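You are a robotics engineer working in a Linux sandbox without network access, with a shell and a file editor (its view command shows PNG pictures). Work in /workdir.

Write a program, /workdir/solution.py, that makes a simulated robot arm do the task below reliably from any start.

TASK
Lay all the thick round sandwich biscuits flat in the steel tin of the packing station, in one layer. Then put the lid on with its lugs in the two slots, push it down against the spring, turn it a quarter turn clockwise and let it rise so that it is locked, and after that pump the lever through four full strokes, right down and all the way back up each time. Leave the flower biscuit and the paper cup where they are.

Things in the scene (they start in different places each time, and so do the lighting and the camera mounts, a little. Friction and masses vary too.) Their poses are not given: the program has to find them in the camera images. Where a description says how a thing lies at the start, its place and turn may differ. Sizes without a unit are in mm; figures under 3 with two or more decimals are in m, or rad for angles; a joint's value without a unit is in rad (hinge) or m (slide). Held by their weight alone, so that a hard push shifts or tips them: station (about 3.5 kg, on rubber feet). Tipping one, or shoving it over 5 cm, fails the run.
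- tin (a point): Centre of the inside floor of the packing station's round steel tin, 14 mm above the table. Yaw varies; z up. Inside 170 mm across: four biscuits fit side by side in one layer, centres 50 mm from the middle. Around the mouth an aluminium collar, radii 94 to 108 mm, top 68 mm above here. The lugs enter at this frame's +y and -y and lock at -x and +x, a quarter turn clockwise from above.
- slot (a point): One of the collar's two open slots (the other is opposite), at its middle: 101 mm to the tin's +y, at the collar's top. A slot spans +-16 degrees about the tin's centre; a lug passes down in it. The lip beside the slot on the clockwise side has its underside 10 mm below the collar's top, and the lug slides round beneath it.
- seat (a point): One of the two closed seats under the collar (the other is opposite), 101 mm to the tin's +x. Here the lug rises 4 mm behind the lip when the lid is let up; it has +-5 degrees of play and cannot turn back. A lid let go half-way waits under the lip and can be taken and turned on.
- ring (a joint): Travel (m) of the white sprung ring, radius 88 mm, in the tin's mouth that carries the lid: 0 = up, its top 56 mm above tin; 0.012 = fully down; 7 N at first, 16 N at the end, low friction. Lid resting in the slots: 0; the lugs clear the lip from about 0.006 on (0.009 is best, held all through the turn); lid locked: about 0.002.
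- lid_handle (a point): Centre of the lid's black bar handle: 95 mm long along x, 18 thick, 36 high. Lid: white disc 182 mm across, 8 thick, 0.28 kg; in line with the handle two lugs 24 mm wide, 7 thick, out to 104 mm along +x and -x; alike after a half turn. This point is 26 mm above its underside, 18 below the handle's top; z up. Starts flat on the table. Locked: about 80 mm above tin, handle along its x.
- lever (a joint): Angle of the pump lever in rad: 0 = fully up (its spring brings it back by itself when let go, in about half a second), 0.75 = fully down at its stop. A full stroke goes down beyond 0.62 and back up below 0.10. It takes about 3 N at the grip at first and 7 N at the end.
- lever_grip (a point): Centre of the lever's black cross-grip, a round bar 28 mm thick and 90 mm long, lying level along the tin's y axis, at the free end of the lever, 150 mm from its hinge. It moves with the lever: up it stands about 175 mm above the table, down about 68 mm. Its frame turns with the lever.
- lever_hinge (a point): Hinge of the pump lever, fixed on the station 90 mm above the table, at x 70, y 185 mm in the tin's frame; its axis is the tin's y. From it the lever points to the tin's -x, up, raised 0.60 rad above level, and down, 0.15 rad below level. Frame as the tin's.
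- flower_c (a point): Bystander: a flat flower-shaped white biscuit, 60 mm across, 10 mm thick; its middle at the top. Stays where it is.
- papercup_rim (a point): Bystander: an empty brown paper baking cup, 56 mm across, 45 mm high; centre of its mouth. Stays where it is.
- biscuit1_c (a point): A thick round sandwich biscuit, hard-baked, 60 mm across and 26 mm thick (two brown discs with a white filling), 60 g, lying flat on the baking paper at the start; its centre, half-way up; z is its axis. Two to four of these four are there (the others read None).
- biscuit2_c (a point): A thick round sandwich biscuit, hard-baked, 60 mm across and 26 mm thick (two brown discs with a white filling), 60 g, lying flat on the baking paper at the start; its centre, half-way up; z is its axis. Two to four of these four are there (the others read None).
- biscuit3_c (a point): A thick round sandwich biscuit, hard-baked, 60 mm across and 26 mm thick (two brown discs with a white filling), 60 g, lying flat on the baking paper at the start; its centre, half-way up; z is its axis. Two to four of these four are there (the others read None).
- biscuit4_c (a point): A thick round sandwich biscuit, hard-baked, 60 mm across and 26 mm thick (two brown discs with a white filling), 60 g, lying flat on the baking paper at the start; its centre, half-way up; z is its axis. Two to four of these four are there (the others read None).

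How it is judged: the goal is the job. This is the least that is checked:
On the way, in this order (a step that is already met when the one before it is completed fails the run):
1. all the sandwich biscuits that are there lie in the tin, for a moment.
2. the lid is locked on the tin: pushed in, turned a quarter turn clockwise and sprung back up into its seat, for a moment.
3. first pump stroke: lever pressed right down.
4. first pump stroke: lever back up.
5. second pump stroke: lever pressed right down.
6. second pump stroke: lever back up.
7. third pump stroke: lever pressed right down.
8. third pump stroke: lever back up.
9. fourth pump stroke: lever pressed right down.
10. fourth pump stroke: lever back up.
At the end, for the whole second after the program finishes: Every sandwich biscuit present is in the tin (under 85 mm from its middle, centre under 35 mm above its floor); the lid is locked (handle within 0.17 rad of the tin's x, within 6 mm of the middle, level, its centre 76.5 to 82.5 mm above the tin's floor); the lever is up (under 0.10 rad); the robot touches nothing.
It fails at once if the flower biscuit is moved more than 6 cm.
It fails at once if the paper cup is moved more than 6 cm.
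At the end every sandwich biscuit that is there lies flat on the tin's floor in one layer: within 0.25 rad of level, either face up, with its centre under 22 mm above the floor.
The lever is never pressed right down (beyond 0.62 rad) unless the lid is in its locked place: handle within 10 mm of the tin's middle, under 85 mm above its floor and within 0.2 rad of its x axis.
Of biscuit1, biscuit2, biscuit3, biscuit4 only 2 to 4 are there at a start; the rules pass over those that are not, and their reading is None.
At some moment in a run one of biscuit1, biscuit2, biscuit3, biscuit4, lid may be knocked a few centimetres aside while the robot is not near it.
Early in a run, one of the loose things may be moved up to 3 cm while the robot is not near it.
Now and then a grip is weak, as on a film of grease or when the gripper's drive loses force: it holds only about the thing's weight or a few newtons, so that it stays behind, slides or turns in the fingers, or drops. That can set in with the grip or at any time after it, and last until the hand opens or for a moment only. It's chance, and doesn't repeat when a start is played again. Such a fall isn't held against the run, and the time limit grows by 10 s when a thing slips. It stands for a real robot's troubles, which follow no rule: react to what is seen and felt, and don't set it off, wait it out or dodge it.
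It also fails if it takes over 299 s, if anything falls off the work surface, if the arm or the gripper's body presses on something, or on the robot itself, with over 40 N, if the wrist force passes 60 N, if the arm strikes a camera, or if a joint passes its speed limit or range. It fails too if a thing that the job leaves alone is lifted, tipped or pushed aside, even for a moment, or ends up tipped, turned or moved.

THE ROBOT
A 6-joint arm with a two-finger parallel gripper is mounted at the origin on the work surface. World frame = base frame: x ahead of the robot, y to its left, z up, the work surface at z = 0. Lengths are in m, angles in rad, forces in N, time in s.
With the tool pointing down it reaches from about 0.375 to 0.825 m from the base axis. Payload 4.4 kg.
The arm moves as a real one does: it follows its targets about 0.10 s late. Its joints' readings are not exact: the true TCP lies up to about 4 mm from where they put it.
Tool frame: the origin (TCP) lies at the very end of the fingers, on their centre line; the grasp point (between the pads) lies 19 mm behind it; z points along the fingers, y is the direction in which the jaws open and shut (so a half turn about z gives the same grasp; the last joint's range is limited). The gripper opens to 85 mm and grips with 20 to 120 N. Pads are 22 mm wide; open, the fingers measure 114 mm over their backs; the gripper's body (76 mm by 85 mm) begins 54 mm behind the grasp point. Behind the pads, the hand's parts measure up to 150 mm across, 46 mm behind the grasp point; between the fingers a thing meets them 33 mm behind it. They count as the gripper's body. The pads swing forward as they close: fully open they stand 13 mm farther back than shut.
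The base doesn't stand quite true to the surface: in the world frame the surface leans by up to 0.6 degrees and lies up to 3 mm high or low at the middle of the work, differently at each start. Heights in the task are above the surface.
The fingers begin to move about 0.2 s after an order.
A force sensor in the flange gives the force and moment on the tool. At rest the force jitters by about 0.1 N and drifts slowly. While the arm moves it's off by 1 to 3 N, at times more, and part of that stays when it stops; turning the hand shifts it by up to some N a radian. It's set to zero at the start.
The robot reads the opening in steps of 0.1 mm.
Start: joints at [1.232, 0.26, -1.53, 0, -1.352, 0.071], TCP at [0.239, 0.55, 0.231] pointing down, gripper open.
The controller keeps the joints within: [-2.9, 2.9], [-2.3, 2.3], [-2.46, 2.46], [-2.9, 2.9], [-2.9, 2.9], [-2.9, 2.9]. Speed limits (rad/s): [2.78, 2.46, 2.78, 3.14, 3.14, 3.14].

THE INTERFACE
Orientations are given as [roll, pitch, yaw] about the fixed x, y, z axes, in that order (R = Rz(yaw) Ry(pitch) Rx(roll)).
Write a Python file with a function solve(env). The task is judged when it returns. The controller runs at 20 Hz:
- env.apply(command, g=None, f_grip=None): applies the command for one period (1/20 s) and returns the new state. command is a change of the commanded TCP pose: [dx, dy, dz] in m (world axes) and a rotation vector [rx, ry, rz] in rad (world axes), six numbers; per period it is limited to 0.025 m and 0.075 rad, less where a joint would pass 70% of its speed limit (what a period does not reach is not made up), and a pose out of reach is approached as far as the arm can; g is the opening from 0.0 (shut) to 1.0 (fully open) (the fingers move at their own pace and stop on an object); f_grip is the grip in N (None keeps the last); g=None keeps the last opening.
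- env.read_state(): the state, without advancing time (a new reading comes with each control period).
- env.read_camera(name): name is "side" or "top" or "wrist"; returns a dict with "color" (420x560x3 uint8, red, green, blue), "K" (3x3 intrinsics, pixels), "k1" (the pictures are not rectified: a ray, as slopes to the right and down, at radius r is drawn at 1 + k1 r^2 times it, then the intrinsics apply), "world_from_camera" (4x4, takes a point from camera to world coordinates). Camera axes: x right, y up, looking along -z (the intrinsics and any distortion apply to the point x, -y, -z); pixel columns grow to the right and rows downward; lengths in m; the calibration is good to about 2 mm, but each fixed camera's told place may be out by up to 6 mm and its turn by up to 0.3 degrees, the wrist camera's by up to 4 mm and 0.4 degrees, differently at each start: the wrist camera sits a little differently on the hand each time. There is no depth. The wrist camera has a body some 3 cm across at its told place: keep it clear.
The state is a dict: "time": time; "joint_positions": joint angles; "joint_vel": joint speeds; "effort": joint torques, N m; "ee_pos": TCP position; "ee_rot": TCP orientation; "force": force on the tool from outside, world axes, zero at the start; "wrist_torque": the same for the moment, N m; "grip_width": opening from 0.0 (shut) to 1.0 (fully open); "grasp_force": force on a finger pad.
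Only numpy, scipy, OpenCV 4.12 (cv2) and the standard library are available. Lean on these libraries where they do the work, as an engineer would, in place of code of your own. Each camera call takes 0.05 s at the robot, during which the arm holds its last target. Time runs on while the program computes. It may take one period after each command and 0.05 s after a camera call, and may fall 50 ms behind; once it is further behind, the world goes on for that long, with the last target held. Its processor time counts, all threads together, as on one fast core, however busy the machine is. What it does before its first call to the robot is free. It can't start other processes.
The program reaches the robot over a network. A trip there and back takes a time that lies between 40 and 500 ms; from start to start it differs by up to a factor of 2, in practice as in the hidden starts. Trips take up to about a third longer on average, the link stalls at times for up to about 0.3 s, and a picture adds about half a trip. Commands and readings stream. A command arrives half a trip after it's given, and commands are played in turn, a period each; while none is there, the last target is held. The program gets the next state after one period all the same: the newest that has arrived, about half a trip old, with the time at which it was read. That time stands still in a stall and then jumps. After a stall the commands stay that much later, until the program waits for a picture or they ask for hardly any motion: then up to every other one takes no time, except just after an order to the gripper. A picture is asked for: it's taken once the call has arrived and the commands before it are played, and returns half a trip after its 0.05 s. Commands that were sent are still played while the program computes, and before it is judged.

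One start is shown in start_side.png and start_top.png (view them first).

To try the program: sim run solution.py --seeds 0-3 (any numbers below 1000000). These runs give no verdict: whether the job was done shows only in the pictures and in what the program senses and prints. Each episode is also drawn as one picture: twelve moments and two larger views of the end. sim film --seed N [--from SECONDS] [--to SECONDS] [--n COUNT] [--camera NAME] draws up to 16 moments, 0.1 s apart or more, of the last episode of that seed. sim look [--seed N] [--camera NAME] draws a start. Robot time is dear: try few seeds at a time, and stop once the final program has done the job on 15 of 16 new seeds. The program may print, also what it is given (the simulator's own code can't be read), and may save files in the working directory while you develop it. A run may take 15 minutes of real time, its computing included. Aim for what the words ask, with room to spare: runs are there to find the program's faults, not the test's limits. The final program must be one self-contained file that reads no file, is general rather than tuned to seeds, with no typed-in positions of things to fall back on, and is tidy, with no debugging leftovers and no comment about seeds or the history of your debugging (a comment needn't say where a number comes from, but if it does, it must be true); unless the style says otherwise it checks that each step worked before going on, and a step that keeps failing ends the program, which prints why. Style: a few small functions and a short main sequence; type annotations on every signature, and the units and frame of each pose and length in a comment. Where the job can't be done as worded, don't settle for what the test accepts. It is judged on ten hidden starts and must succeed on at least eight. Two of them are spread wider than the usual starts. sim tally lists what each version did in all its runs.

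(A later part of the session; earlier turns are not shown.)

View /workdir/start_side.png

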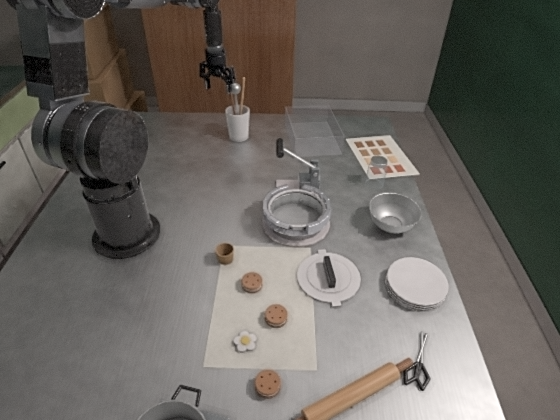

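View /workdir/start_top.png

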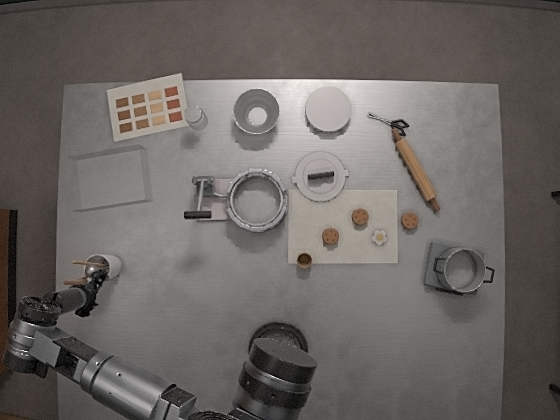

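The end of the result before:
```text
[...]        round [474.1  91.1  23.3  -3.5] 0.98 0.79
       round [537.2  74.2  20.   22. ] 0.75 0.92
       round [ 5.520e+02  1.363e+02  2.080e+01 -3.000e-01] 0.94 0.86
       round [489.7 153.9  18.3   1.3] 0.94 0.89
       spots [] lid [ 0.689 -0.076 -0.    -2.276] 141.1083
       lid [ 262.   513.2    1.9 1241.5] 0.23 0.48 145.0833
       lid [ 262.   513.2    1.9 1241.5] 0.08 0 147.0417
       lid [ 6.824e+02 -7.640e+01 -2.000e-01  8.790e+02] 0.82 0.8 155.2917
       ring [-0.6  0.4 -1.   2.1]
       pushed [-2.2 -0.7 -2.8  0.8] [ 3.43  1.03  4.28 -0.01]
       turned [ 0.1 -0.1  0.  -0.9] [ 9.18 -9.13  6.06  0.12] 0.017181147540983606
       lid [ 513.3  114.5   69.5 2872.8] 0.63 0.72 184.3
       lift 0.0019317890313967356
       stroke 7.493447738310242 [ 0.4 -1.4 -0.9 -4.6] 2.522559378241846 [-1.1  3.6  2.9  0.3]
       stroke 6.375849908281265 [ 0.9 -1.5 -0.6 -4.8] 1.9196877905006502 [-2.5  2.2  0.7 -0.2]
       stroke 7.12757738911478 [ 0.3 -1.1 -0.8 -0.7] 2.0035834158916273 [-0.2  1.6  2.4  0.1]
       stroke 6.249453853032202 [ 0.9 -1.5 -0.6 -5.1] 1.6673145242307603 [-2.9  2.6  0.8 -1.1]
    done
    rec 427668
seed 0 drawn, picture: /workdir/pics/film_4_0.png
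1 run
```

```bash
cd /workdir; cat > show.py <<'E'
import pickle,sys,cv2,numpy as np
o=pickle.load(open(f'data/r_{sys.argv[1]}.pkl','rb')); P=o['pics']
idx=[int(a) for a in sys.argv[2:]] or range(len(P)); k=.55 if len(idx)>9 else 1; n=6 if len(idx)>9 else 3
I=[]
for i in idx:
    im=cv2.resize(P[i]['color'][...,::-1],None,fx=k,fy=k,interpolation=cv2.INTER_AREA); cv2.putText(im,f"{i} {P[i]['state']['time']:.0f}s",(3,14),0,.5,(0,255,255),1); I.append(im)
while len(I)%n: I.append(I[0]*0)
cv2.imwrite('m.png',np.vstack([np.hstack(I[i:i+n]) for i in range(0,len(I),n)]))
E
python3 show.py 427668
```

View /workdir/m.png

View /workdir/pics/film_4_0.png

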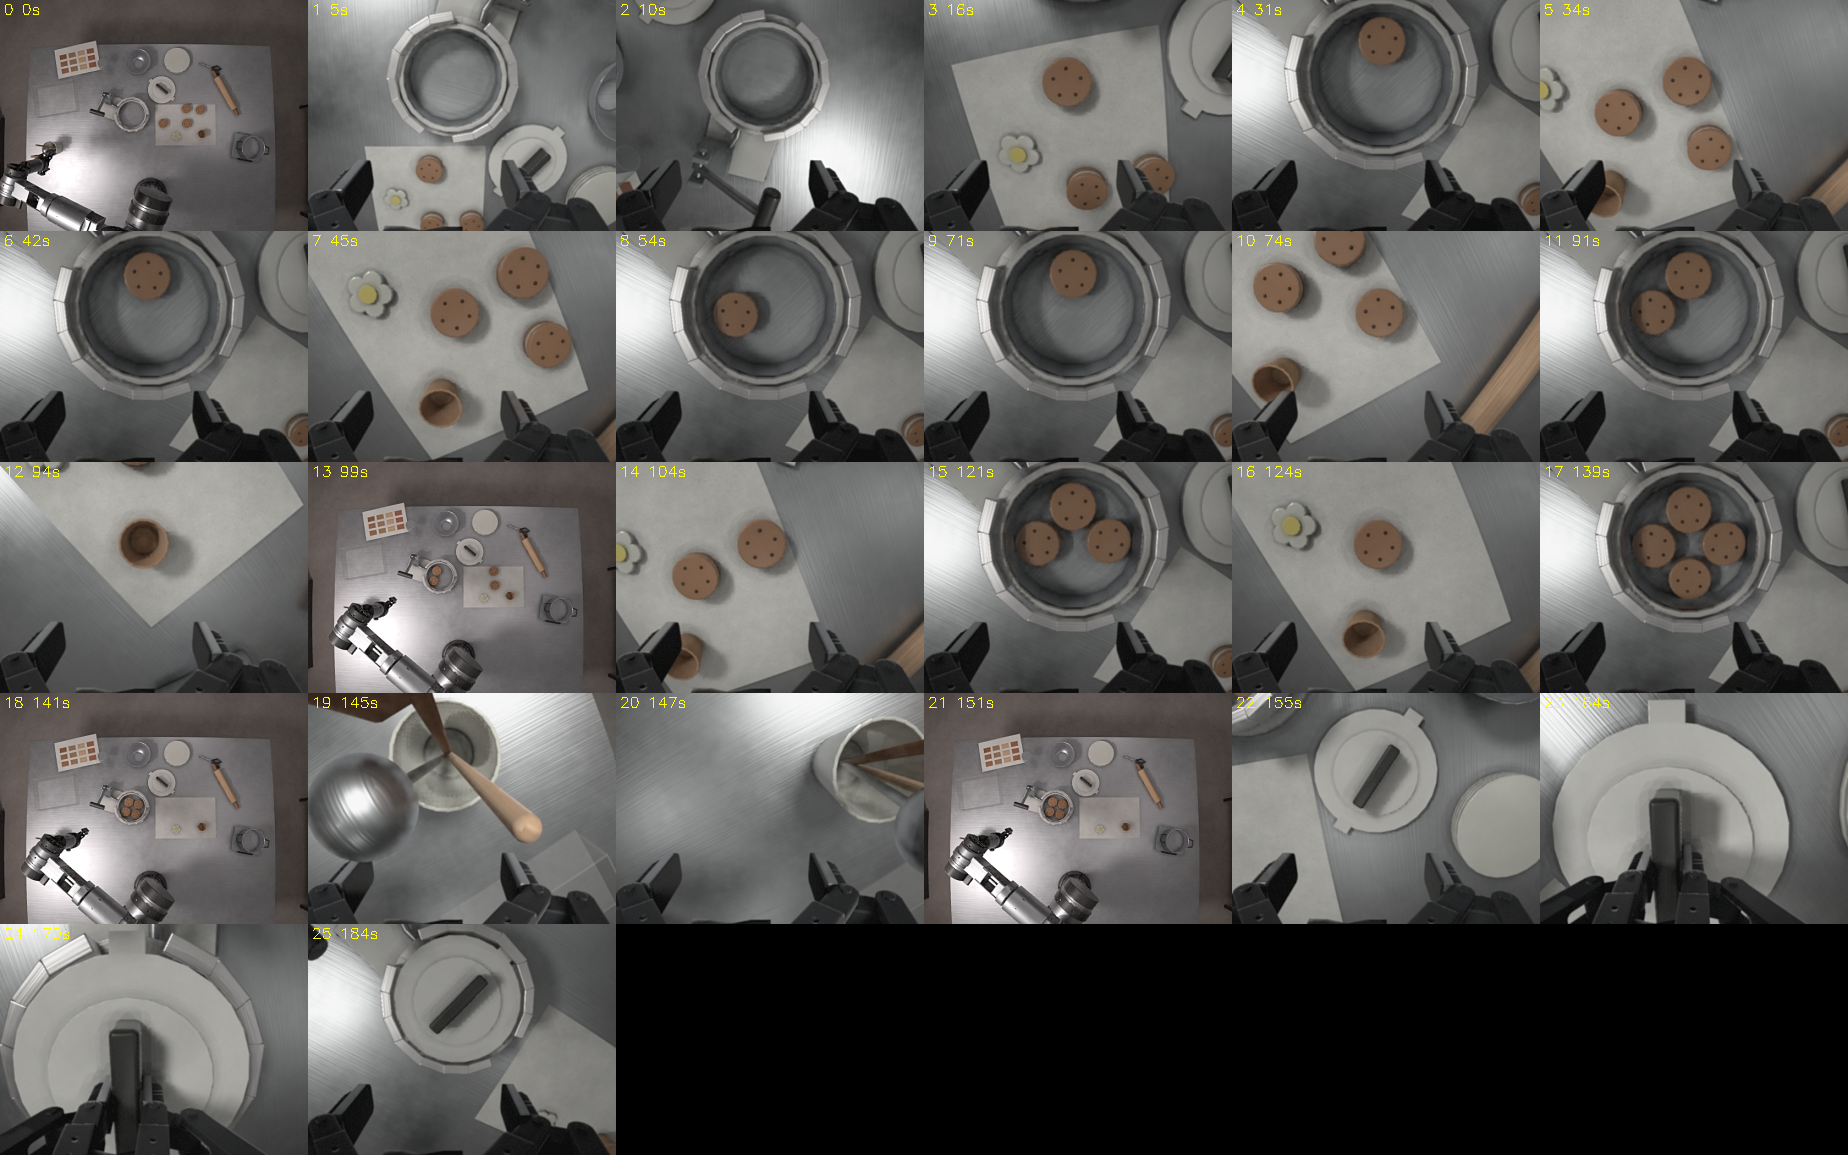

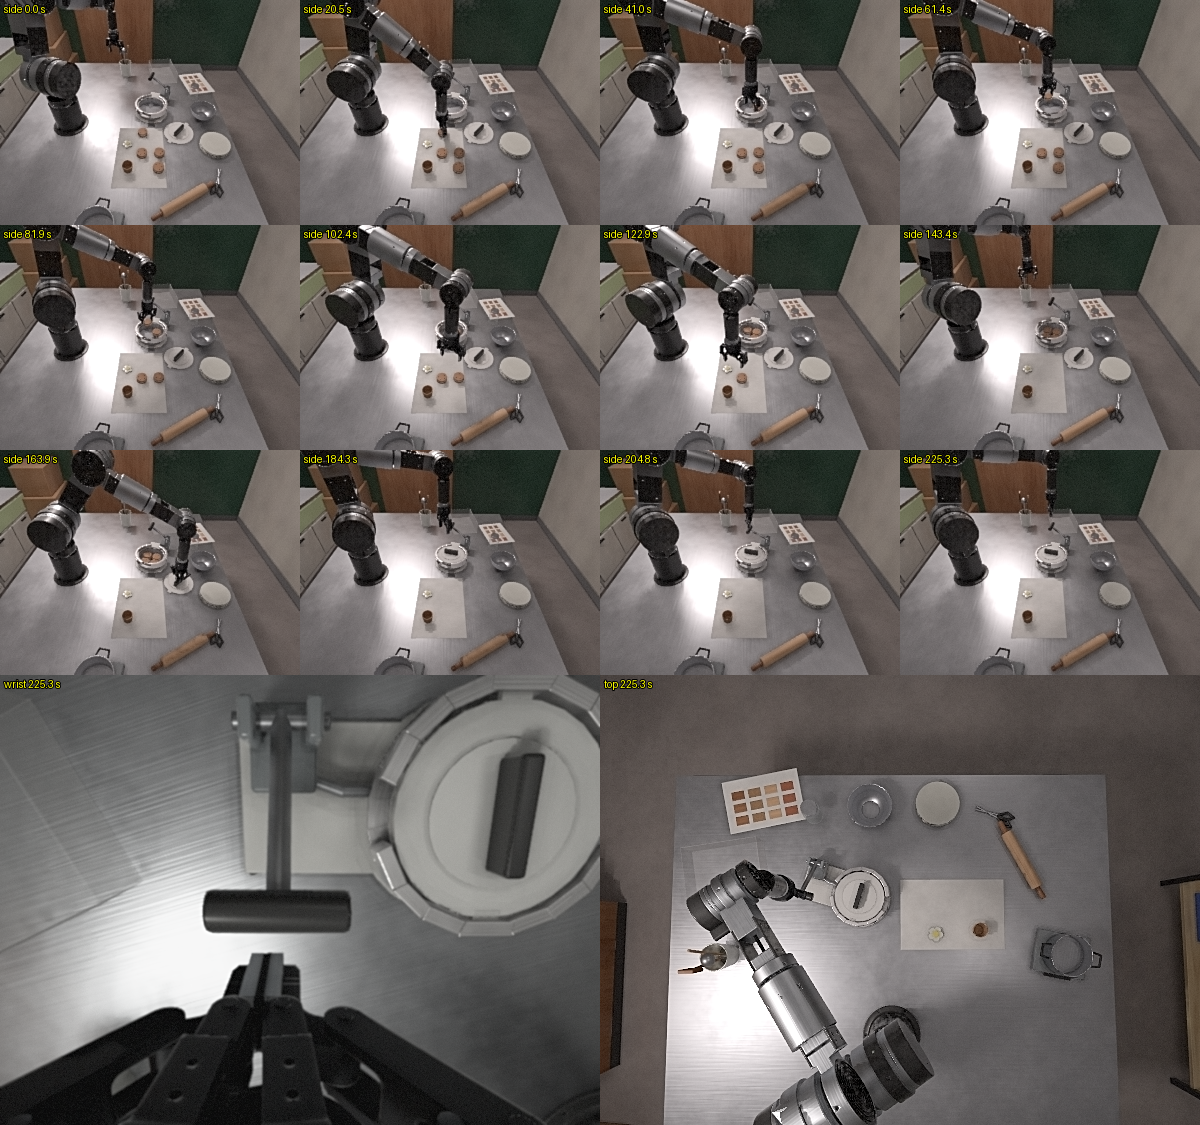

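```bash
cd /workdir; cat > lg.py <<'E'
import pickle,sys,numpy as np
np.set_printoptions(suppress=True,linewidth=200,precision=1)
o=pickle.load(open(f'data/r_{sys.argv[1]}.pkl','rb')); L=o['log']; p0=np.array(o['pics'][0]['state']['ee_pos'])
st=int(sys.argv[2])
for a in sys.argv[3:]:
    t0,t1=map(float,a.split(':'))
    for r in L[(L[:,0]>=t0)&(L[:,0]<=t1)][::st]: print(f'{r[0]:.2f}',(r[1:4]+p0)*1e3,r[5:8]*1e3,f'yaw {np.degrees(r[10]):.1f}',r[11:14],np.round(r[14:17]*100),f'w {r[17]*85:.1f} gf {r[18]:.1f} g {r[19]*85:.0f}')
    print()
E
python3 lg.py 427668 2 37.8:41 49:53 66:69.5 86.5:89.5
```

```text
37.81 [ 555.9 -236.6    5.7] [ 555.1 -234.7    5. ] yaw 44.1 [ 2.8 -1.2  0.7] [ -3. -10.  -2.] w 78.0 gf 0.0 g 0
37.91 [ 555.9 -236.6    5.7] [ 554.9 -235.2    5. ] yaw 44.1 [ 3.  -1.6  0.7] [ -4. -10.  -2.] w 78.0 gf 0.0 g 0
38.00 [ 555.9 -236.6    5.7] [ 554.7 -235.6    5. ] yaw 44.0 [ 3.3 -0.9  0.3] [ -3. -10.  -2.] w 78.0 gf 0.0 g 0
38.10 [ 555.9 -236.6    5.7] [ 554.6 -235.8    5. ] yaw 44.0 [ 3.2 -1.   0.7] [ -2. -11.  -2.] w 77.5 gf 0.0 g 0
38.20 [ 555.9 -236.6    5.7] [ 554.6 -235.8    5. ] yaw 44.0 [ 3.2 -1.1  0.6] [ -3. -11.  -2.] w 64.2 gf 0.0 g 0
38.31 [ 555.9 -236.6    5.7] [ 554.7 -235.8    5.1] yaw 44.0 [ 2.6 -0.3 17.8] [20.  4. -2.] w 58.9 gf 19.5 g 0
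38.41 [ 555.9 -236.6    5.7] [ 554.7 -235.8    5. ] yaw 44.0 [ 5.2 -1.9  1.1] [ -7. -27.  -3.] w 58.8 gf 23.1 g 0
38.51 [ 555.9 -236.6    5.9] [ 554.6 -235.8    5. ] yaw 44.0 [ 3.1 -1.1  0. ] [ -3. -11.  -2.] w 59.4 gf 6.1 g 0
38.61 [ 555.9 -236.6   10.5] [ 554.6 -235.8    5. ] yaw 44.0 [ 3.3 -1.   0.1] [ -3. -11.  -3.] w 59.6 gf 1.6 g 0
38.70 [ 555.9 -236.6   23.5] [ 554.6 -235.8    5. ] yaw 44.0 [ 3.4 -1.   0.1] [ -3. -12.  -2.] w 59.6 gf 1.5 g 0
38.81 [ 555.9 -236.6   43.7] [ 554.7 -235.8    5.5] yaw 44.0 [ 4.  -1.2 -0.7] [ -7. -18.  -2.] w 59.6 gf 1.5 g 0
38.91 [ 555.9 -236.6   66.6] [ 551.5 -234.7   12.3] yaw 44.1 [ 2.9 -1.7 -1.2] [ -4. -10.  -2.] w 59.6 gf 0.8 g 0
39.01 [ 555.9 -236.6   86.8] [ 551.9 -234.9   31.1] yaw 44.1 [ 3.5 -1.2 -1.4] [ -4. -10.  -2.] w 53.5 gf 0.0 g 0
39.11 [ 555.9 -236.6   99.7] [ 554.7 -235.8   57.5] yaw 44.1 [ 2.9 -1.  -1.6] [ -4. -10.  -2.] w 38.2 gf 0.0 g 0
39.19 [ 555.9 -236.6  104.3] [ 557.  -236.6   79.4] yaw 44.1 [ 1.5 -0.2 -1.1] [-4. -9. -3.] w 25.1 gf 0.0 g 0
39.30 [ 555.9 -236.6  104.9] [ 559.1 -237.3  100.9] yaw 44.1 [ 2.8 -1.1  0.7] [ -4. -10.  -2.] w 7.8 gf 0.0 g 0
39.41 [ 555.9 -236.6  110.4] [ 559.5 -237.5  109.4] yaw 44.1 [ 3.4 -1.4  0.9] [ -4. -11.  -2.] w 0.0 gf 0.0 g 0
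39.51 [ 555.9 -236.6  123.4] [ 558.1 -237.   109. ] yaw 44.1 [ 3.  -1.1 -0.3] [ -2. -11.  -2.] w 0.0 gf 0.0 g 0
39.61 [ 555.9 -236.6  138.3] [ 555.  -235.9  108.6] yaw 44.1 [ 3.9 -0.5  0.1] [ -2. -11.  -3.] w 0.0 gf 0.0 g 0
39.71 [ 555.9 -236.6  148. ] [ 551.7 -234.8  113.1] yaw 44.1 [ 4.1 -1.5 -1.9] [ -3. -11.  -3.] w 0.0 gf 0.0 g 0
39.80 [ 555.9 -236.6  150. ] [ 552.4 -235.   125.8] yaw 44.1 [ 1.  -1.8 -2.3] [ -3. -10.  -2.] w 0.0 gf 0.0 g 0
39.91 [ 555.8 -236.1  150.1] [ 556.8 -236.5  145.4] yaw 44.1 [ 4.2 -1.4  1.6] [ -4. -10.  -2.] w 0.0 gf 0.0 g 85
40.01 [ 555.  -233.   150.4] [ 559.5 -237.5  156.1] yaw 44.1 [ 3.2 -1.1  0.6] [ -4. -12.  -2.] w 0.0 gf 0.0 g 85
40.09 [ 553.  -225.3  151.3] [ 559.4 -237.4  157.3] yaw 44.1 [ 2.5 -0.9 -1.4] [-3. -8. -2.] w 0.0 gf 0.0 g 85
40.21 [ 549.7 -212.2  152.7] [ 559.2 -237.2  157. ] yaw 43.7 [ 3.6 -1.7  0.4] [ -8. -12.  -3.] w 8.3 gf 0.0 g 85
40.31 [ 544.9 -193.3  154.9] [ 555.6 -231.7  153. ] yaw 43.2 [ 3.7 -1.1 -0.4] [ -9. -12.  -2.] w 23.2 gf 0.0 g 85
40.41 [ 538.7 -169.   157.6] [ 549.1 -217.9  148.9] yaw 42.7 [ 2.7 -1.6 -0.3] [ -7. -12.  -2.] w 38.1 gf 0.0 g 85
40.51 [ 531.3 -140.1  160.8] [ 542.9 -199.   149.7] yaw 42.0 [ 4.8 -3.3 -0.3] [ -9. -12.  -2.] w 52.9 gf 0.0 g 85
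40.61 [ 523.1 -107.8  164.5] [ 537.3 -176.1  154.1] yaw 41.0 [ 3.4 -2.1 -0.8] [ -8. -13.  -2.] w 67.3 gf 0.0 g 85
40.71 [514.3 -73.4 168.3] [ 530.9 -148.6  158.8] yaw 39.8 [ 4.7 -4.6  1.1] [ -9. -12.  -2.] w 80.8 gf 0.0 g 85
40.80 [505.5 -38.7 172.2] [ 524.1 -120.   162.7] yaw 38.6 [ 3.2 -3.1  0.2] [ -7. -13.  -2.] w 85.0 gf 0.0 g 85
40.91 [496.9  -5.2 176. ] [516.  -83.4 167.4] yaw 37.0 [ 4.6 -2.4 -0.8] [ -9. -13.  -2.] w 85.0 gf 0.0 g 85
41.00 [489.1  25.6 179.4] [509.  -51.4 171.4] yaw 35.7 [ 3.4 -2.7 -0.1] [ -7. -14.  -3.] w 85.0 gf 0.0 g 85

49.02 [ 459.3 -239.1   11.1] [ 458.9 -237.3   15.7] yaw 14.1 [ 6.4 -4.6  0.8] [-13. -21.  -6.] w 78.0 gf 0.0 g 78
49.12 [ 459.4 -239.2    9.1] [ 459.3 -237.4   13.9] yaw 14.2 [ 6.3 -4.   0.9] [-13. -19.  -6.] w 78.0 gf 0.0 g 78
49.23 [ 459.5 -239.3    7.1] [ 459.4 -238.    12.3] yaw 14.1 [ 5.5 -3.5  0.6] [-13. -20.  -6.] w 78.0 gf 0.0 g 78
49.33 [ 459.6 -239.4    5.1] [ 459.3 -238.5   10.4] yaw 14.1 [ 6.1 -3.6  1.1] [-14. -21.  -6.] w 78.0 gf 0.0 g 78
49.42 [ 459.6 -239.3    3.1] [ 459.2 -238.7    8.2] yaw 14.0 [ 5.9 -4.6  0.7] [-14. -20.  -6.] w 78.0 gf 0.0 g 78
49.52 [ 459.8 -239.3    2.2] [ 459.1 -238.8    6.1] yaw 14.1 [ 5.8 -4.5  1. ] [-14. -19.  -6.] w 78.0 gf 0.0 g 78
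49.62 [ 459.9 -239.3    2.2] [ 459.2 -238.8    4.2] yaw 14.1 [ 5.9 -3.9  0.6] [-14. -20.  -6.] w 78.0 gf 0.0 g 78
49.73 [ 460.  -239.2    2.2] [ 459.  -238.7    2.3] yaw 14.1 [ 6.1 -4.3  0.7] [-12. -21.  -6.] w 78.0 gf 0.0 g 78
49.83 [ 460.1 -239.2    2.2] [ 458.7 -239.     1.7] yaw 14.1 [ 6.  -4.4  0.8] [-13. -20.  -5.] w 78.0 gf 0.0 g 78
49.92 [ 460.1 -239.2    2.2] [ 458.7 -239.     1.7] yaw 14.1 [ 6.3 -4.1  0.8] [-14. -20.  -6.] w 78.0 gf 0.0 g 0
50.02 [ 460.1 -239.2    2.2] [ 458.7 -239.     1.7] yaw 14.1 [ 5.9 -4.5  0.7] [-14. -20.  -6.] w 78.0 gf 0.0 g 0
50.12 [ 460.1 -239.2    2.2] [ 458.7 -239.     1.7] yaw 14.1 [ 6.3 -4.4  0.6] [-14. -21.  -7.] w 78.0 gf 0.0 g 0
50.22 [ 460.1 -239.2    2.2] [ 458.7 -239.     1.7] yaw 14.1 [ 5.8 -4.3  0.3] [-14. -21.  -6.] w 73.5 gf 0.0 g 0
50.33 [ 460.1 -239.2    2.2] [ 458.8 -239.     1.8] yaw 14.1 [ 2.4 -2.1 14.9] [33. 37. -6.] w 59.1 gf 18.4 g 0
50.42 [ 460.1 -239.2    2.2] [ 458.8 -239.     1.8] yaw 14.1 [ 6.  -4.7 17.1] [ -4. -22.  -6.] w 59.1 gf 19.4 g 0
50.52 [ 460.1 -239.2    2.2] [ 458.7 -239.     1.7] yaw 14.1 [ 6.4 -4.3 -0.2] [-14. -23.  -6.] w 58.9 gf 22.5 g 0
50.62 [ 460.1 -239.2    3.8] [ 458.7 -239.     1.7] yaw 14.1 [ 6.1 -4.1  0. ] [-11. -20.  -6.] w 59.6 gf 2.3 g 0
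50.72 [ 460.1 -239.2   12.8] [ 458.7 -239.     1.7] yaw 14.1 [ 6.  -4.1  0. ] [-13. -19.  -6.] w 59.6 gf 1.7 g 0
50.73 [ 460.1 -239.2   30.4] [ 458.7 -239.     1.7] yaw 14.1 [ 5.9 -4.2  0.5] [-13. -19.  -6.] w 59.6 gf 1.6 g 0
50.92 [ 460.1 -239.2   53.4] [ 458.4 -238.8    4. ] yaw 14.1 [ 5.2 -4.7 -0.9] [-15. -19.  -6.] w 59.7 gf 1.4 g 0
51.02 [ 460.1 -239.2   76.4] [ 458.5 -238.9   11.7] yaw 14.1 [ 6.5 -5.  -1.4] [-18. -23.  -6.] w 59.7 gf 0.8 g 0
51.12 [ 460.1 -239.2   94. ] [ 457.4 -238.4   24.9] yaw 14.1 [ 4.7 -4.7 -0.9] [-15. -19.  -6.] w 56.7 gf 0.0 g 0
51.23 [ 460.1 -239.2  102.9] [ 458.2 -238.8   49.9] yaw 14.1 [ 7.  -3.6 -0.4] [-14. -19.  -6.] w 40.3 gf 0.0 g 0
51.33 [ 460.1 -239.2  104.6] [ 460.7 -239.8   76.4] yaw 14.1 [ 6.2 -4.6  1. ] [-15. -20.  -6.] w 24.5 gf 0.0 g 0
51.42 [ 460.1 -239.2  106.6] [ 463.5 -241.    98.4] yaw 14.1 [ 6.4 -3.8  1.3] [-15. -20.  -6.] w 8.4 gf 0.0 g 0
51.52 [ 460.1 -239.2  116.2] [ 464.6 -241.5  109.7] yaw 14.1 [ 6.3 -4.4  1.2] [-13. -21.  -6.] w 0.0 gf 0.0 g 0
51.62 [ 460.1 -239.2  131.1] [ 463.2 -240.9  110.1] yaw 14.1 [ 6.3 -4.5  0.3] [-15. -19.  -6.] w 0.0 gf 0.0 g 0
51.73 [ 460.1 -239.2  144.1] [ 460.1 -239.6  108.6] yaw 14.0 [ 5.9 -4.8 -0.1] [-15. -23.  -6.] w 0.0 gf 0.0 g 0
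51.83 [ 460.1 -239.2  149.7] [ 455.8 -237.8  111.2] yaw 14.0 [ 6.3 -4.6 -1.4] [-14. -19.  -6.] w 0.0 gf 0.0 g 0
51.92 [ 460.1 -239.1  150. ] [ 455.4 -237.6  122. ] yaw 14.0 [ 4.8 -4.  -2.1] [-15. -18.  -5.] w 0.0 gf 0.0 g 85
52.02 [ 460.1 -237.4  150.2] [ 459.6 -239.4  141.7] yaw 14.0 [ 5.8 -4.  -0. ] [-16. -20.  -5.] w 0.0 gf 0.0 g 85
52.12 [ 460.3 -231.7  150.8] [ 463.2 -240.9  154.2] yaw 14.0 [ 5.4 -4.2  0.7] [-16. -22.  -6.] w 0.0 gf 0.0 g 85
52.22 [ 460.5 -220.6  152.1] [ 463.6 -241.1  157.3] yaw 14.0 [ 6.2 -4.1 -0.6] [-14. -21.  -6.] w 0.0 gf 0.0 g 85
52.33 [ 461.  -203.3  154. ] [ 463.9 -239.7  157. ] yaw 14.1 [ 5.3 -5.1 -0.5] [-17. -18.  -7.] w 4.6 gf 0.0 g 85
52.42 [ 461.5 -180.1  156.6] [ 464.4 -234.8  155.6] yaw 14.2 [ 6.1 -6.3  1.9] [-19. -21.  -6.] w 18.2 gf 0.0 g 85
52.52 [ 462.2 -151.7  159.7] [ 462.1 -222.8  151.3] yaw 14.7 [ 5.8 -6.1 -0.3] [-19. -21.  -6.] w 33.1 gf 0.0 g 85
52.62 [ 462.9 -119.1  163.4] [ 459.8 -203.   150. ] yaw 15.5 [ 6.2 -5.4  0.3] [-19. -19.  -5.] w 49.2 gf 0.0 g 85
52.72 [463.8 -84.  167.3] [ 460.2 -181.9  153.1] yaw 16.4 [ 6.  -3.1 -0.3] [-18. -19.  -5.] w 62.6 gf 0.0 g 85
52.83 [464.6 -48.  171.3] [ 461.9 -151.7  158.6] yaw 17.8 [ 6.7 -5.6 -0.7] [-18. -20.  -6.] w 77.5 gf 0.0 g 85
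52.92 [465.5 -12.9 175.2] [ 462.9 -122.1  163. ] yaw 19.0 [ 5.3 -6.4  1.1] [-16. -19.  -5.] w 84.9 gf 0.0 g 85

66.00 [553.2 137.6  32.6] [556.  138.3  43.4] yaw 29.1 [ 5.3 -2.5 -0.2] [ -8. -17.  -4.] w 58.8 gf 21.7 g 0
66.08 [553.1 137.6  30.1] [555.2 138.1  41.5] yaw 29.1 [ 5.  -2.9  0.3] [ -8. -17.  -4.] w 58.8 gf 21.7 g 0
66.18 [553.1 137.6  27.6] [554.4 137.8  38.6] yaw 29.1 [ 4.6 -2.5  0.2] [ -7. -16.  -3.] w 58.8 gf 21.7 g 0
66.30 [553.1 137.6  27.4] [553.7 137.6  34.9] yaw 29.1 [ 4.7 -2.2 -0.5] [ -8. -17.  -5.] w 58.8 gf 21.7 g 0
66.39 [553.3 137.7  27.4] [553.4 137.5  32.1] yaw 29.1 [ 4.9 -2.  -0.2] [ -8. -15.  -5.] w 58.8 gf 21.7 g 0
66.50 [553.5 137.8  27.4] [553.2 137.4  29.3] yaw 29.1 [ 5.  -2.5 -0.4] [ -7. -16.  -4.] w 58.8 gf 21.7 g 0
66.59 [553.7 137.8  27.4] [552.9 137.3  27.6] yaw 29.1 [ 4.9 -2.5 -0.5] [ -8. -16.  -4.] w 58.8 gf 21.7 g 0
66.70 [553.9 137.9  26.6] [552.7 137.3  27. ] yaw 29.1 [ 4.9 -2.5 -0.2] [ -8. -17.  -4.] w 58.8 gf 21.7 g 0
66.80 [554.2 138.   25.8] [552.7 137.3  27. ] yaw 29.1 [ 4.8 -2.4 -0.4] [ -8. -17.  -3.] w 58.8 gf 21.7 g 0
66.89 [554.4 138.1  25. ] [552.7 137.3  27. ] yaw 29.1 [ 5.1 -2.3 -0. ] [ -8. -16.  -4.] w 58.8 gf 21.7 g 0
67.00 [554.7 138.2  24.2] [553.1 137.4  26.6] yaw 29.1 [ 5.3 -2.2 -0.2] [ -8. -17.  -4.] w 58.8 gf 21.7 g 0
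67.10 [554.9 138.3  23.4] [552.9 137.3  25.4] yaw 29.1 [ 5.1 -2.3 -0.3] [ -6. -16.  -4.] w 58.8 gf 21.7 g 0
67.19 [555.1 138.4  22.6] [552.6 137.2  24.1] yaw 29.1 [ 5.  -4.1 29.4] [-3.  2. -5.] w 58.8 gf 24.2 g 0
67.29 [555.1 138.4  24.1] [552.9 137.3  23.7] yaw 29.1 [-3.2 -6.6 42.5] [-81. 139.  -4.] w 58.8 gf 25.6 g 68
67.40 [555.1 138.4  24.1] [553.2 137.4  23.7] yaw 29.1 [-5.6 -6.  49.5] [-67. 177.  -5.] w 58.8 gf 26.1 g 68
67.50 [555.1 138.4  24.1] [553.5 137.5  23.8] yaw 29.1 [-3.2 -5.1 37.5] [-60. 126.  -5.] w 58.8 gf 25.2 g 68
67.60 [555.1 138.4  24.1] [553.6 137.5  23.8] yaw 29.1 [-2.9 -5.3 37.1] [-60. 124.  -4.] w 58.8 gf 25.1 g 68
67.70 [555.1 138.4  24.1] [553.4 137.5  23.5] yaw 29.1 [ 4.8 -2.8  0.3] [ -9. -16.  -4.] w 67.6 gf 0.0 g 68
67.80 [555.1 138.4  24.1] [553.2 137.4  23.2] yaw 29.1 [ 4.9 -2.4  0.4] [ -7. -16.  -4.] w 68.0 gf 0.0 g 68
67.90 [555.1 138.4  24.1] [553.1 137.4  23. ] yaw 29.1 [ 5.1 -2.3  0.7] [ -7. -17.  -4.] w 68.0 gf 0.0 g 68
68.00 [555.1 138.4  24.3] [553.1 137.4  23. ] yaw 29.1 [ 5.  -2.5  0.8] [ -8. -17.  -4.] w 68.0 gf 0.0 g 68
68.09 [555.1 138.4  29.7] [553.8 137.6  23.4] yaw 29.1 [ 4.4 -2.6 -0.1] [ -7. -15.  -4.] w 68.0 gf 0.0 g 68
68.20 [555.1 138.4  43.9] [554.9 138.   24.2] yaw 29.1 [ 4.  -2.7  0.4] [ -8. -16.  -4.] w 68.0 gf 0.0 g 68
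68.29 [555.1 138.4  64.3] [555.4 138.1  24.5] yaw 29.1 [ 4.3 -3.1 -0.1] [-11. -16.  -4.] w 68.0 gf 0.0 g 68
68.40 [555.1 138.4  84.7] [552.9 137.7  28.2] yaw 29.0 [ 4.3 -2.8 -2.2] [ -8. -16.  -4.] w 68.0 gf 0.0 g 68
68.50 [555.1 138.4  99. ] [551.  137.1  43.3] yaw 29.0 [ 4.3 -1.4 -0.1] [ -8. -14.  -4.] w 68.0 gf 0.0 g 68
68.59 [555.1 138.4 104.3] [553.3 137.9  65.4] yaw 29.0 [ 4.9 -4.1 -1.6] [ -8. -16.  -4.] w 68.0 gf 0.0 g 68
68.70 [555.1 138.4 104.9] [557.  139.1  91.4] yaw 29.0 [ 5.1 -1.8  0.5] [ -8. -17.  -4.] w 68.0 gf 0.0 g 68
68.80 [555.1 138.4 110.4] [559.1 139.8 106.5] yaw 29.0 [ 5.2 -2.4  1. ] [ -8. -16.  -4.] w 68.0 gf 0.0 g 68
68.90 [555.1 138.4 123.4] [558.5 139.6 109.4] yaw 29.0 [ 3.9 -2.4 -0.7] [ -9. -13.  -4.] w 68.0 gf 0.0 g 68
69.00 [555.1 138.4 138.3] [556.1 138.8 108.8] yaw 29.0 [ 5.  -1.4 -0.1] [ -8. -18.  -5.] w 68.0 gf 0.0 g 68
69.08 [555.1 138.4 148. ] [552.3 137.6 109.9] yaw 29.0 [ 4.4 -2.4 -0.6] [ -9. -16.  -4.] w 68.0 gf 0.0 g 68
69.19 [555.1 138.4 150. ] [550.6 137.  120.3] yaw 29.0 [ 4.5 -2.9 -0.2] [-10. -15.  -3.] w 68.0 gf 0.0 g 68
69.30 [553.7 137.9 150.6] [554.5 138.3 139.9] yaw 29.0 [ 4.7 -2.4 -0.8] [ -8. -16.  -4.] w 68.0 gf 0.0 g 85
69.39 [546.1 135.1 154. ] [558.2 139.5 153.3] yaw 29.0 [ 4.3 -2.3  1.1] [ -7. -16.  -4.] w 68.0 gf 0.0 g 85
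69.50 [531.2 129.8 160.6] [558.8 139.7 157.5] yaw 29.0 [ 4.9 -2.4 -0.3] [ -9. -16.  -4.] w 68.0 gf 0.0 g 85

86.53 [491.  156.2  22.4] [490.3 155.8  21.5] yaw -61.0 [  4.  -14.4   0.3] [-49. -14. -15.] w 68.0 gf 0.0 g 68
86.62 [491.  156.2  22.4] [490.3 155.8  21.5] yaw -61.0 [  4.3 -14.3   0.5] [-49. -15. -15.] w 68.0 gf 0.0 g 68
86.72 [491.  156.2  22.7] [490.3 155.8  21.5] yaw -61.0 [  3.8 -14.7   0.4] [-49. -15. -14.] w 68.0 gf 0.0 g 68
86.82 [491.  156.2  28.1] [490.3 155.8  21.5] yaw -61.0 [  4.  -14.5   0.4] [-49. -14. -14.] w 68.0 gf 0.0 g 68
86.92 [491.  156.2  42.6] [490.3 155.8  21.5] yaw -61.0 [  4.  -14.2   0.7] [-48. -14. -14.] w 68.0 gf 0.0 g 68
87.03 [491.  156.2  63.5] [488.3 155.   22.1] yaw -61.0 [  3.8 -15.   -0.6] [-50. -14. -14.] w 68.0 gf 0.0 g 68
87.12 [491.  156.2  84.3] [485.5 153.9  28.8] yaw -61.0 [  4.9 -14.2  -1.3] [-48. -18. -14.] w 68.0 gf 0.2 g 68
87.22 [491.  156.2  98.8] [486.1 154.1  47.3] yaw -61.0 [  3.3 -13.7  -0.8] [-50. -13. -14.] w 68.0 gf 0.0 g 68
87.31 [491.  156.2 104.3] [488.7 155.2  70.1] yaw -61.0 [  4.  -12.9   0.1] [-50. -13. -14.] w 68.0 gf 0.0 g 68
87.42 [491.  156.2 104.9] [492.2 156.7  94.8] yaw -61.0 [  3.1 -13.5  -0.5] [-49. -13. -14.] w 68.0 gf 0.0 g 68
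87.53 [491.  156.2 110.4] [494.4 157.6 108.3] yaw -61.0 [  3.3 -14.9   0.9] [-50. -14. -15.] w 68.0 gf 0.0 g 68
87.61 [491.  156.2 123.4] [493.9 157.3 109.4] yaw -61.0 [  4.1 -14.5  -0. ] [-49. -14. -16.] w 68.0 gf 0.0 g 68
87.72 [491.  156.2 138.3] [490.7 156.  108.4] yaw -61.0 [  4.3 -14.   -0.7] [-49. -15. -14.] w 68.0 gf 0.0 g 68
87.82 [491.  156.2 148. ] [486.8 154.2 111.8] yaw -61.0 [  3.9 -14.3  -0.8] [-49. -12. -14.] w 68.0 gf 0.0 g 68
87.92 [491.  156.2 150. ] [487.5 154.3 126.4] yaw -61.0 [  2.5 -14.4   0.8] [-51. -12. -14.] w 68.0 gf 0.0 g 68
88.03 [491.  156.1 150. ] [491.8 156.1 144.6] yaw -61.0 [  3.  -14.2  -0.4] [-49. -14. -15.] w 68.0 gf 0.0 g 85
88.12 [490.9 155.9 150.2] [495.  157.4 155.8] yaw -61.0 [  4.2 -14.7  -0.1] [-47. -15. -15.] w 68.0 gf 0.0 g 85
88.22 [490.6 155.4 150.6] [494.9 157.3 157.1] yaw -61.0 [  4.4 -14.3  -0.1] [-48. -13. -15.] w 68.0 gf 0.0 g 85
88.33 [490.2 154.4 151.4] [494.4 157.1 156.1] yaw -60.7 [  4.  -14.5   0.1] [-50. -14. -16.] w 74.9 gf 0.0 g 85
88.42 [489.5 153.  152.5] [493.7 156.8 154.6] yaw -59.8 [  4.5 -14.1  -0.1] [-48. -14. -15.] w 84.9 gf 0.0 g 85
88.53 [488.7 151.1 154. ] [493.1 156.6 154.1] yaw -58.2 [  4.4 -13.8   0.8] [-48. -15. -14.] w 85.0 gf 0.0 g 85
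88.62 [487.5 148.7 155.9] [491.9 156.1 153.6] yaw -55.8 [  5.  -14.5  -0. ] [-46. -16. -15.] w 85.0 gf 0.0 g 85
88.72 [486.2 145.9 158.1] [489.8 154.9 152.6] yaw -52.5 [  4.7 -12.2   0.7] [-45. -18. -14.] w 85.0 gf 0.0 g 85
88.83 [484.8 142.7 160.6] [488.2 152.7 153.1] yaw -48.3 [  4.9 -13.2   0.2] [-43. -19. -13.] w 85.0 gf 0.0 g 85
88.92 [483.1 139.2 163.4] [487.  150.  155.3] yaw -43.4 [  4.6 -12.4  -0.4] [-40. -20. -12.] w 85.0 gf 0.0 g 85
89.02 [481.4 135.5 166.3] [486.  147.3 158. ] yaw -38.3 [  5.5 -11.4  -0.4] [-38. -21. -12.] w 85.0 gf 0.0 g 85
89.12 [479.7 131.7 169.3] [484.5 143.9 161. ] yaw -32.1 [  5.1 -11.    0. ] [-36. -22. -12.] w 85.0 gf 0.0 g 85
89.22 [477.9 127.9 172.3] [482.9 140.3 164. ] yaw -25.4 [  5.8 -10.5  -0.3] [-33. -24. -11.] w 85.0 gf 0.0 g 85
89.32 [476.2 124.2 175.2] [481.2 136.5 167. ] yaw -18.5 [ 8.1 -8.4 -0. ] [-30. -24. -10.] w 85.0 gf 0.0 g 85
89.42 [474.6 120.7 177.9] [479.5 132.7 170. ] yaw -11.5 [ 7.  -6.5  0.4] [-26. -24. -10.] w 85.0 gf 0.0 g 85
```

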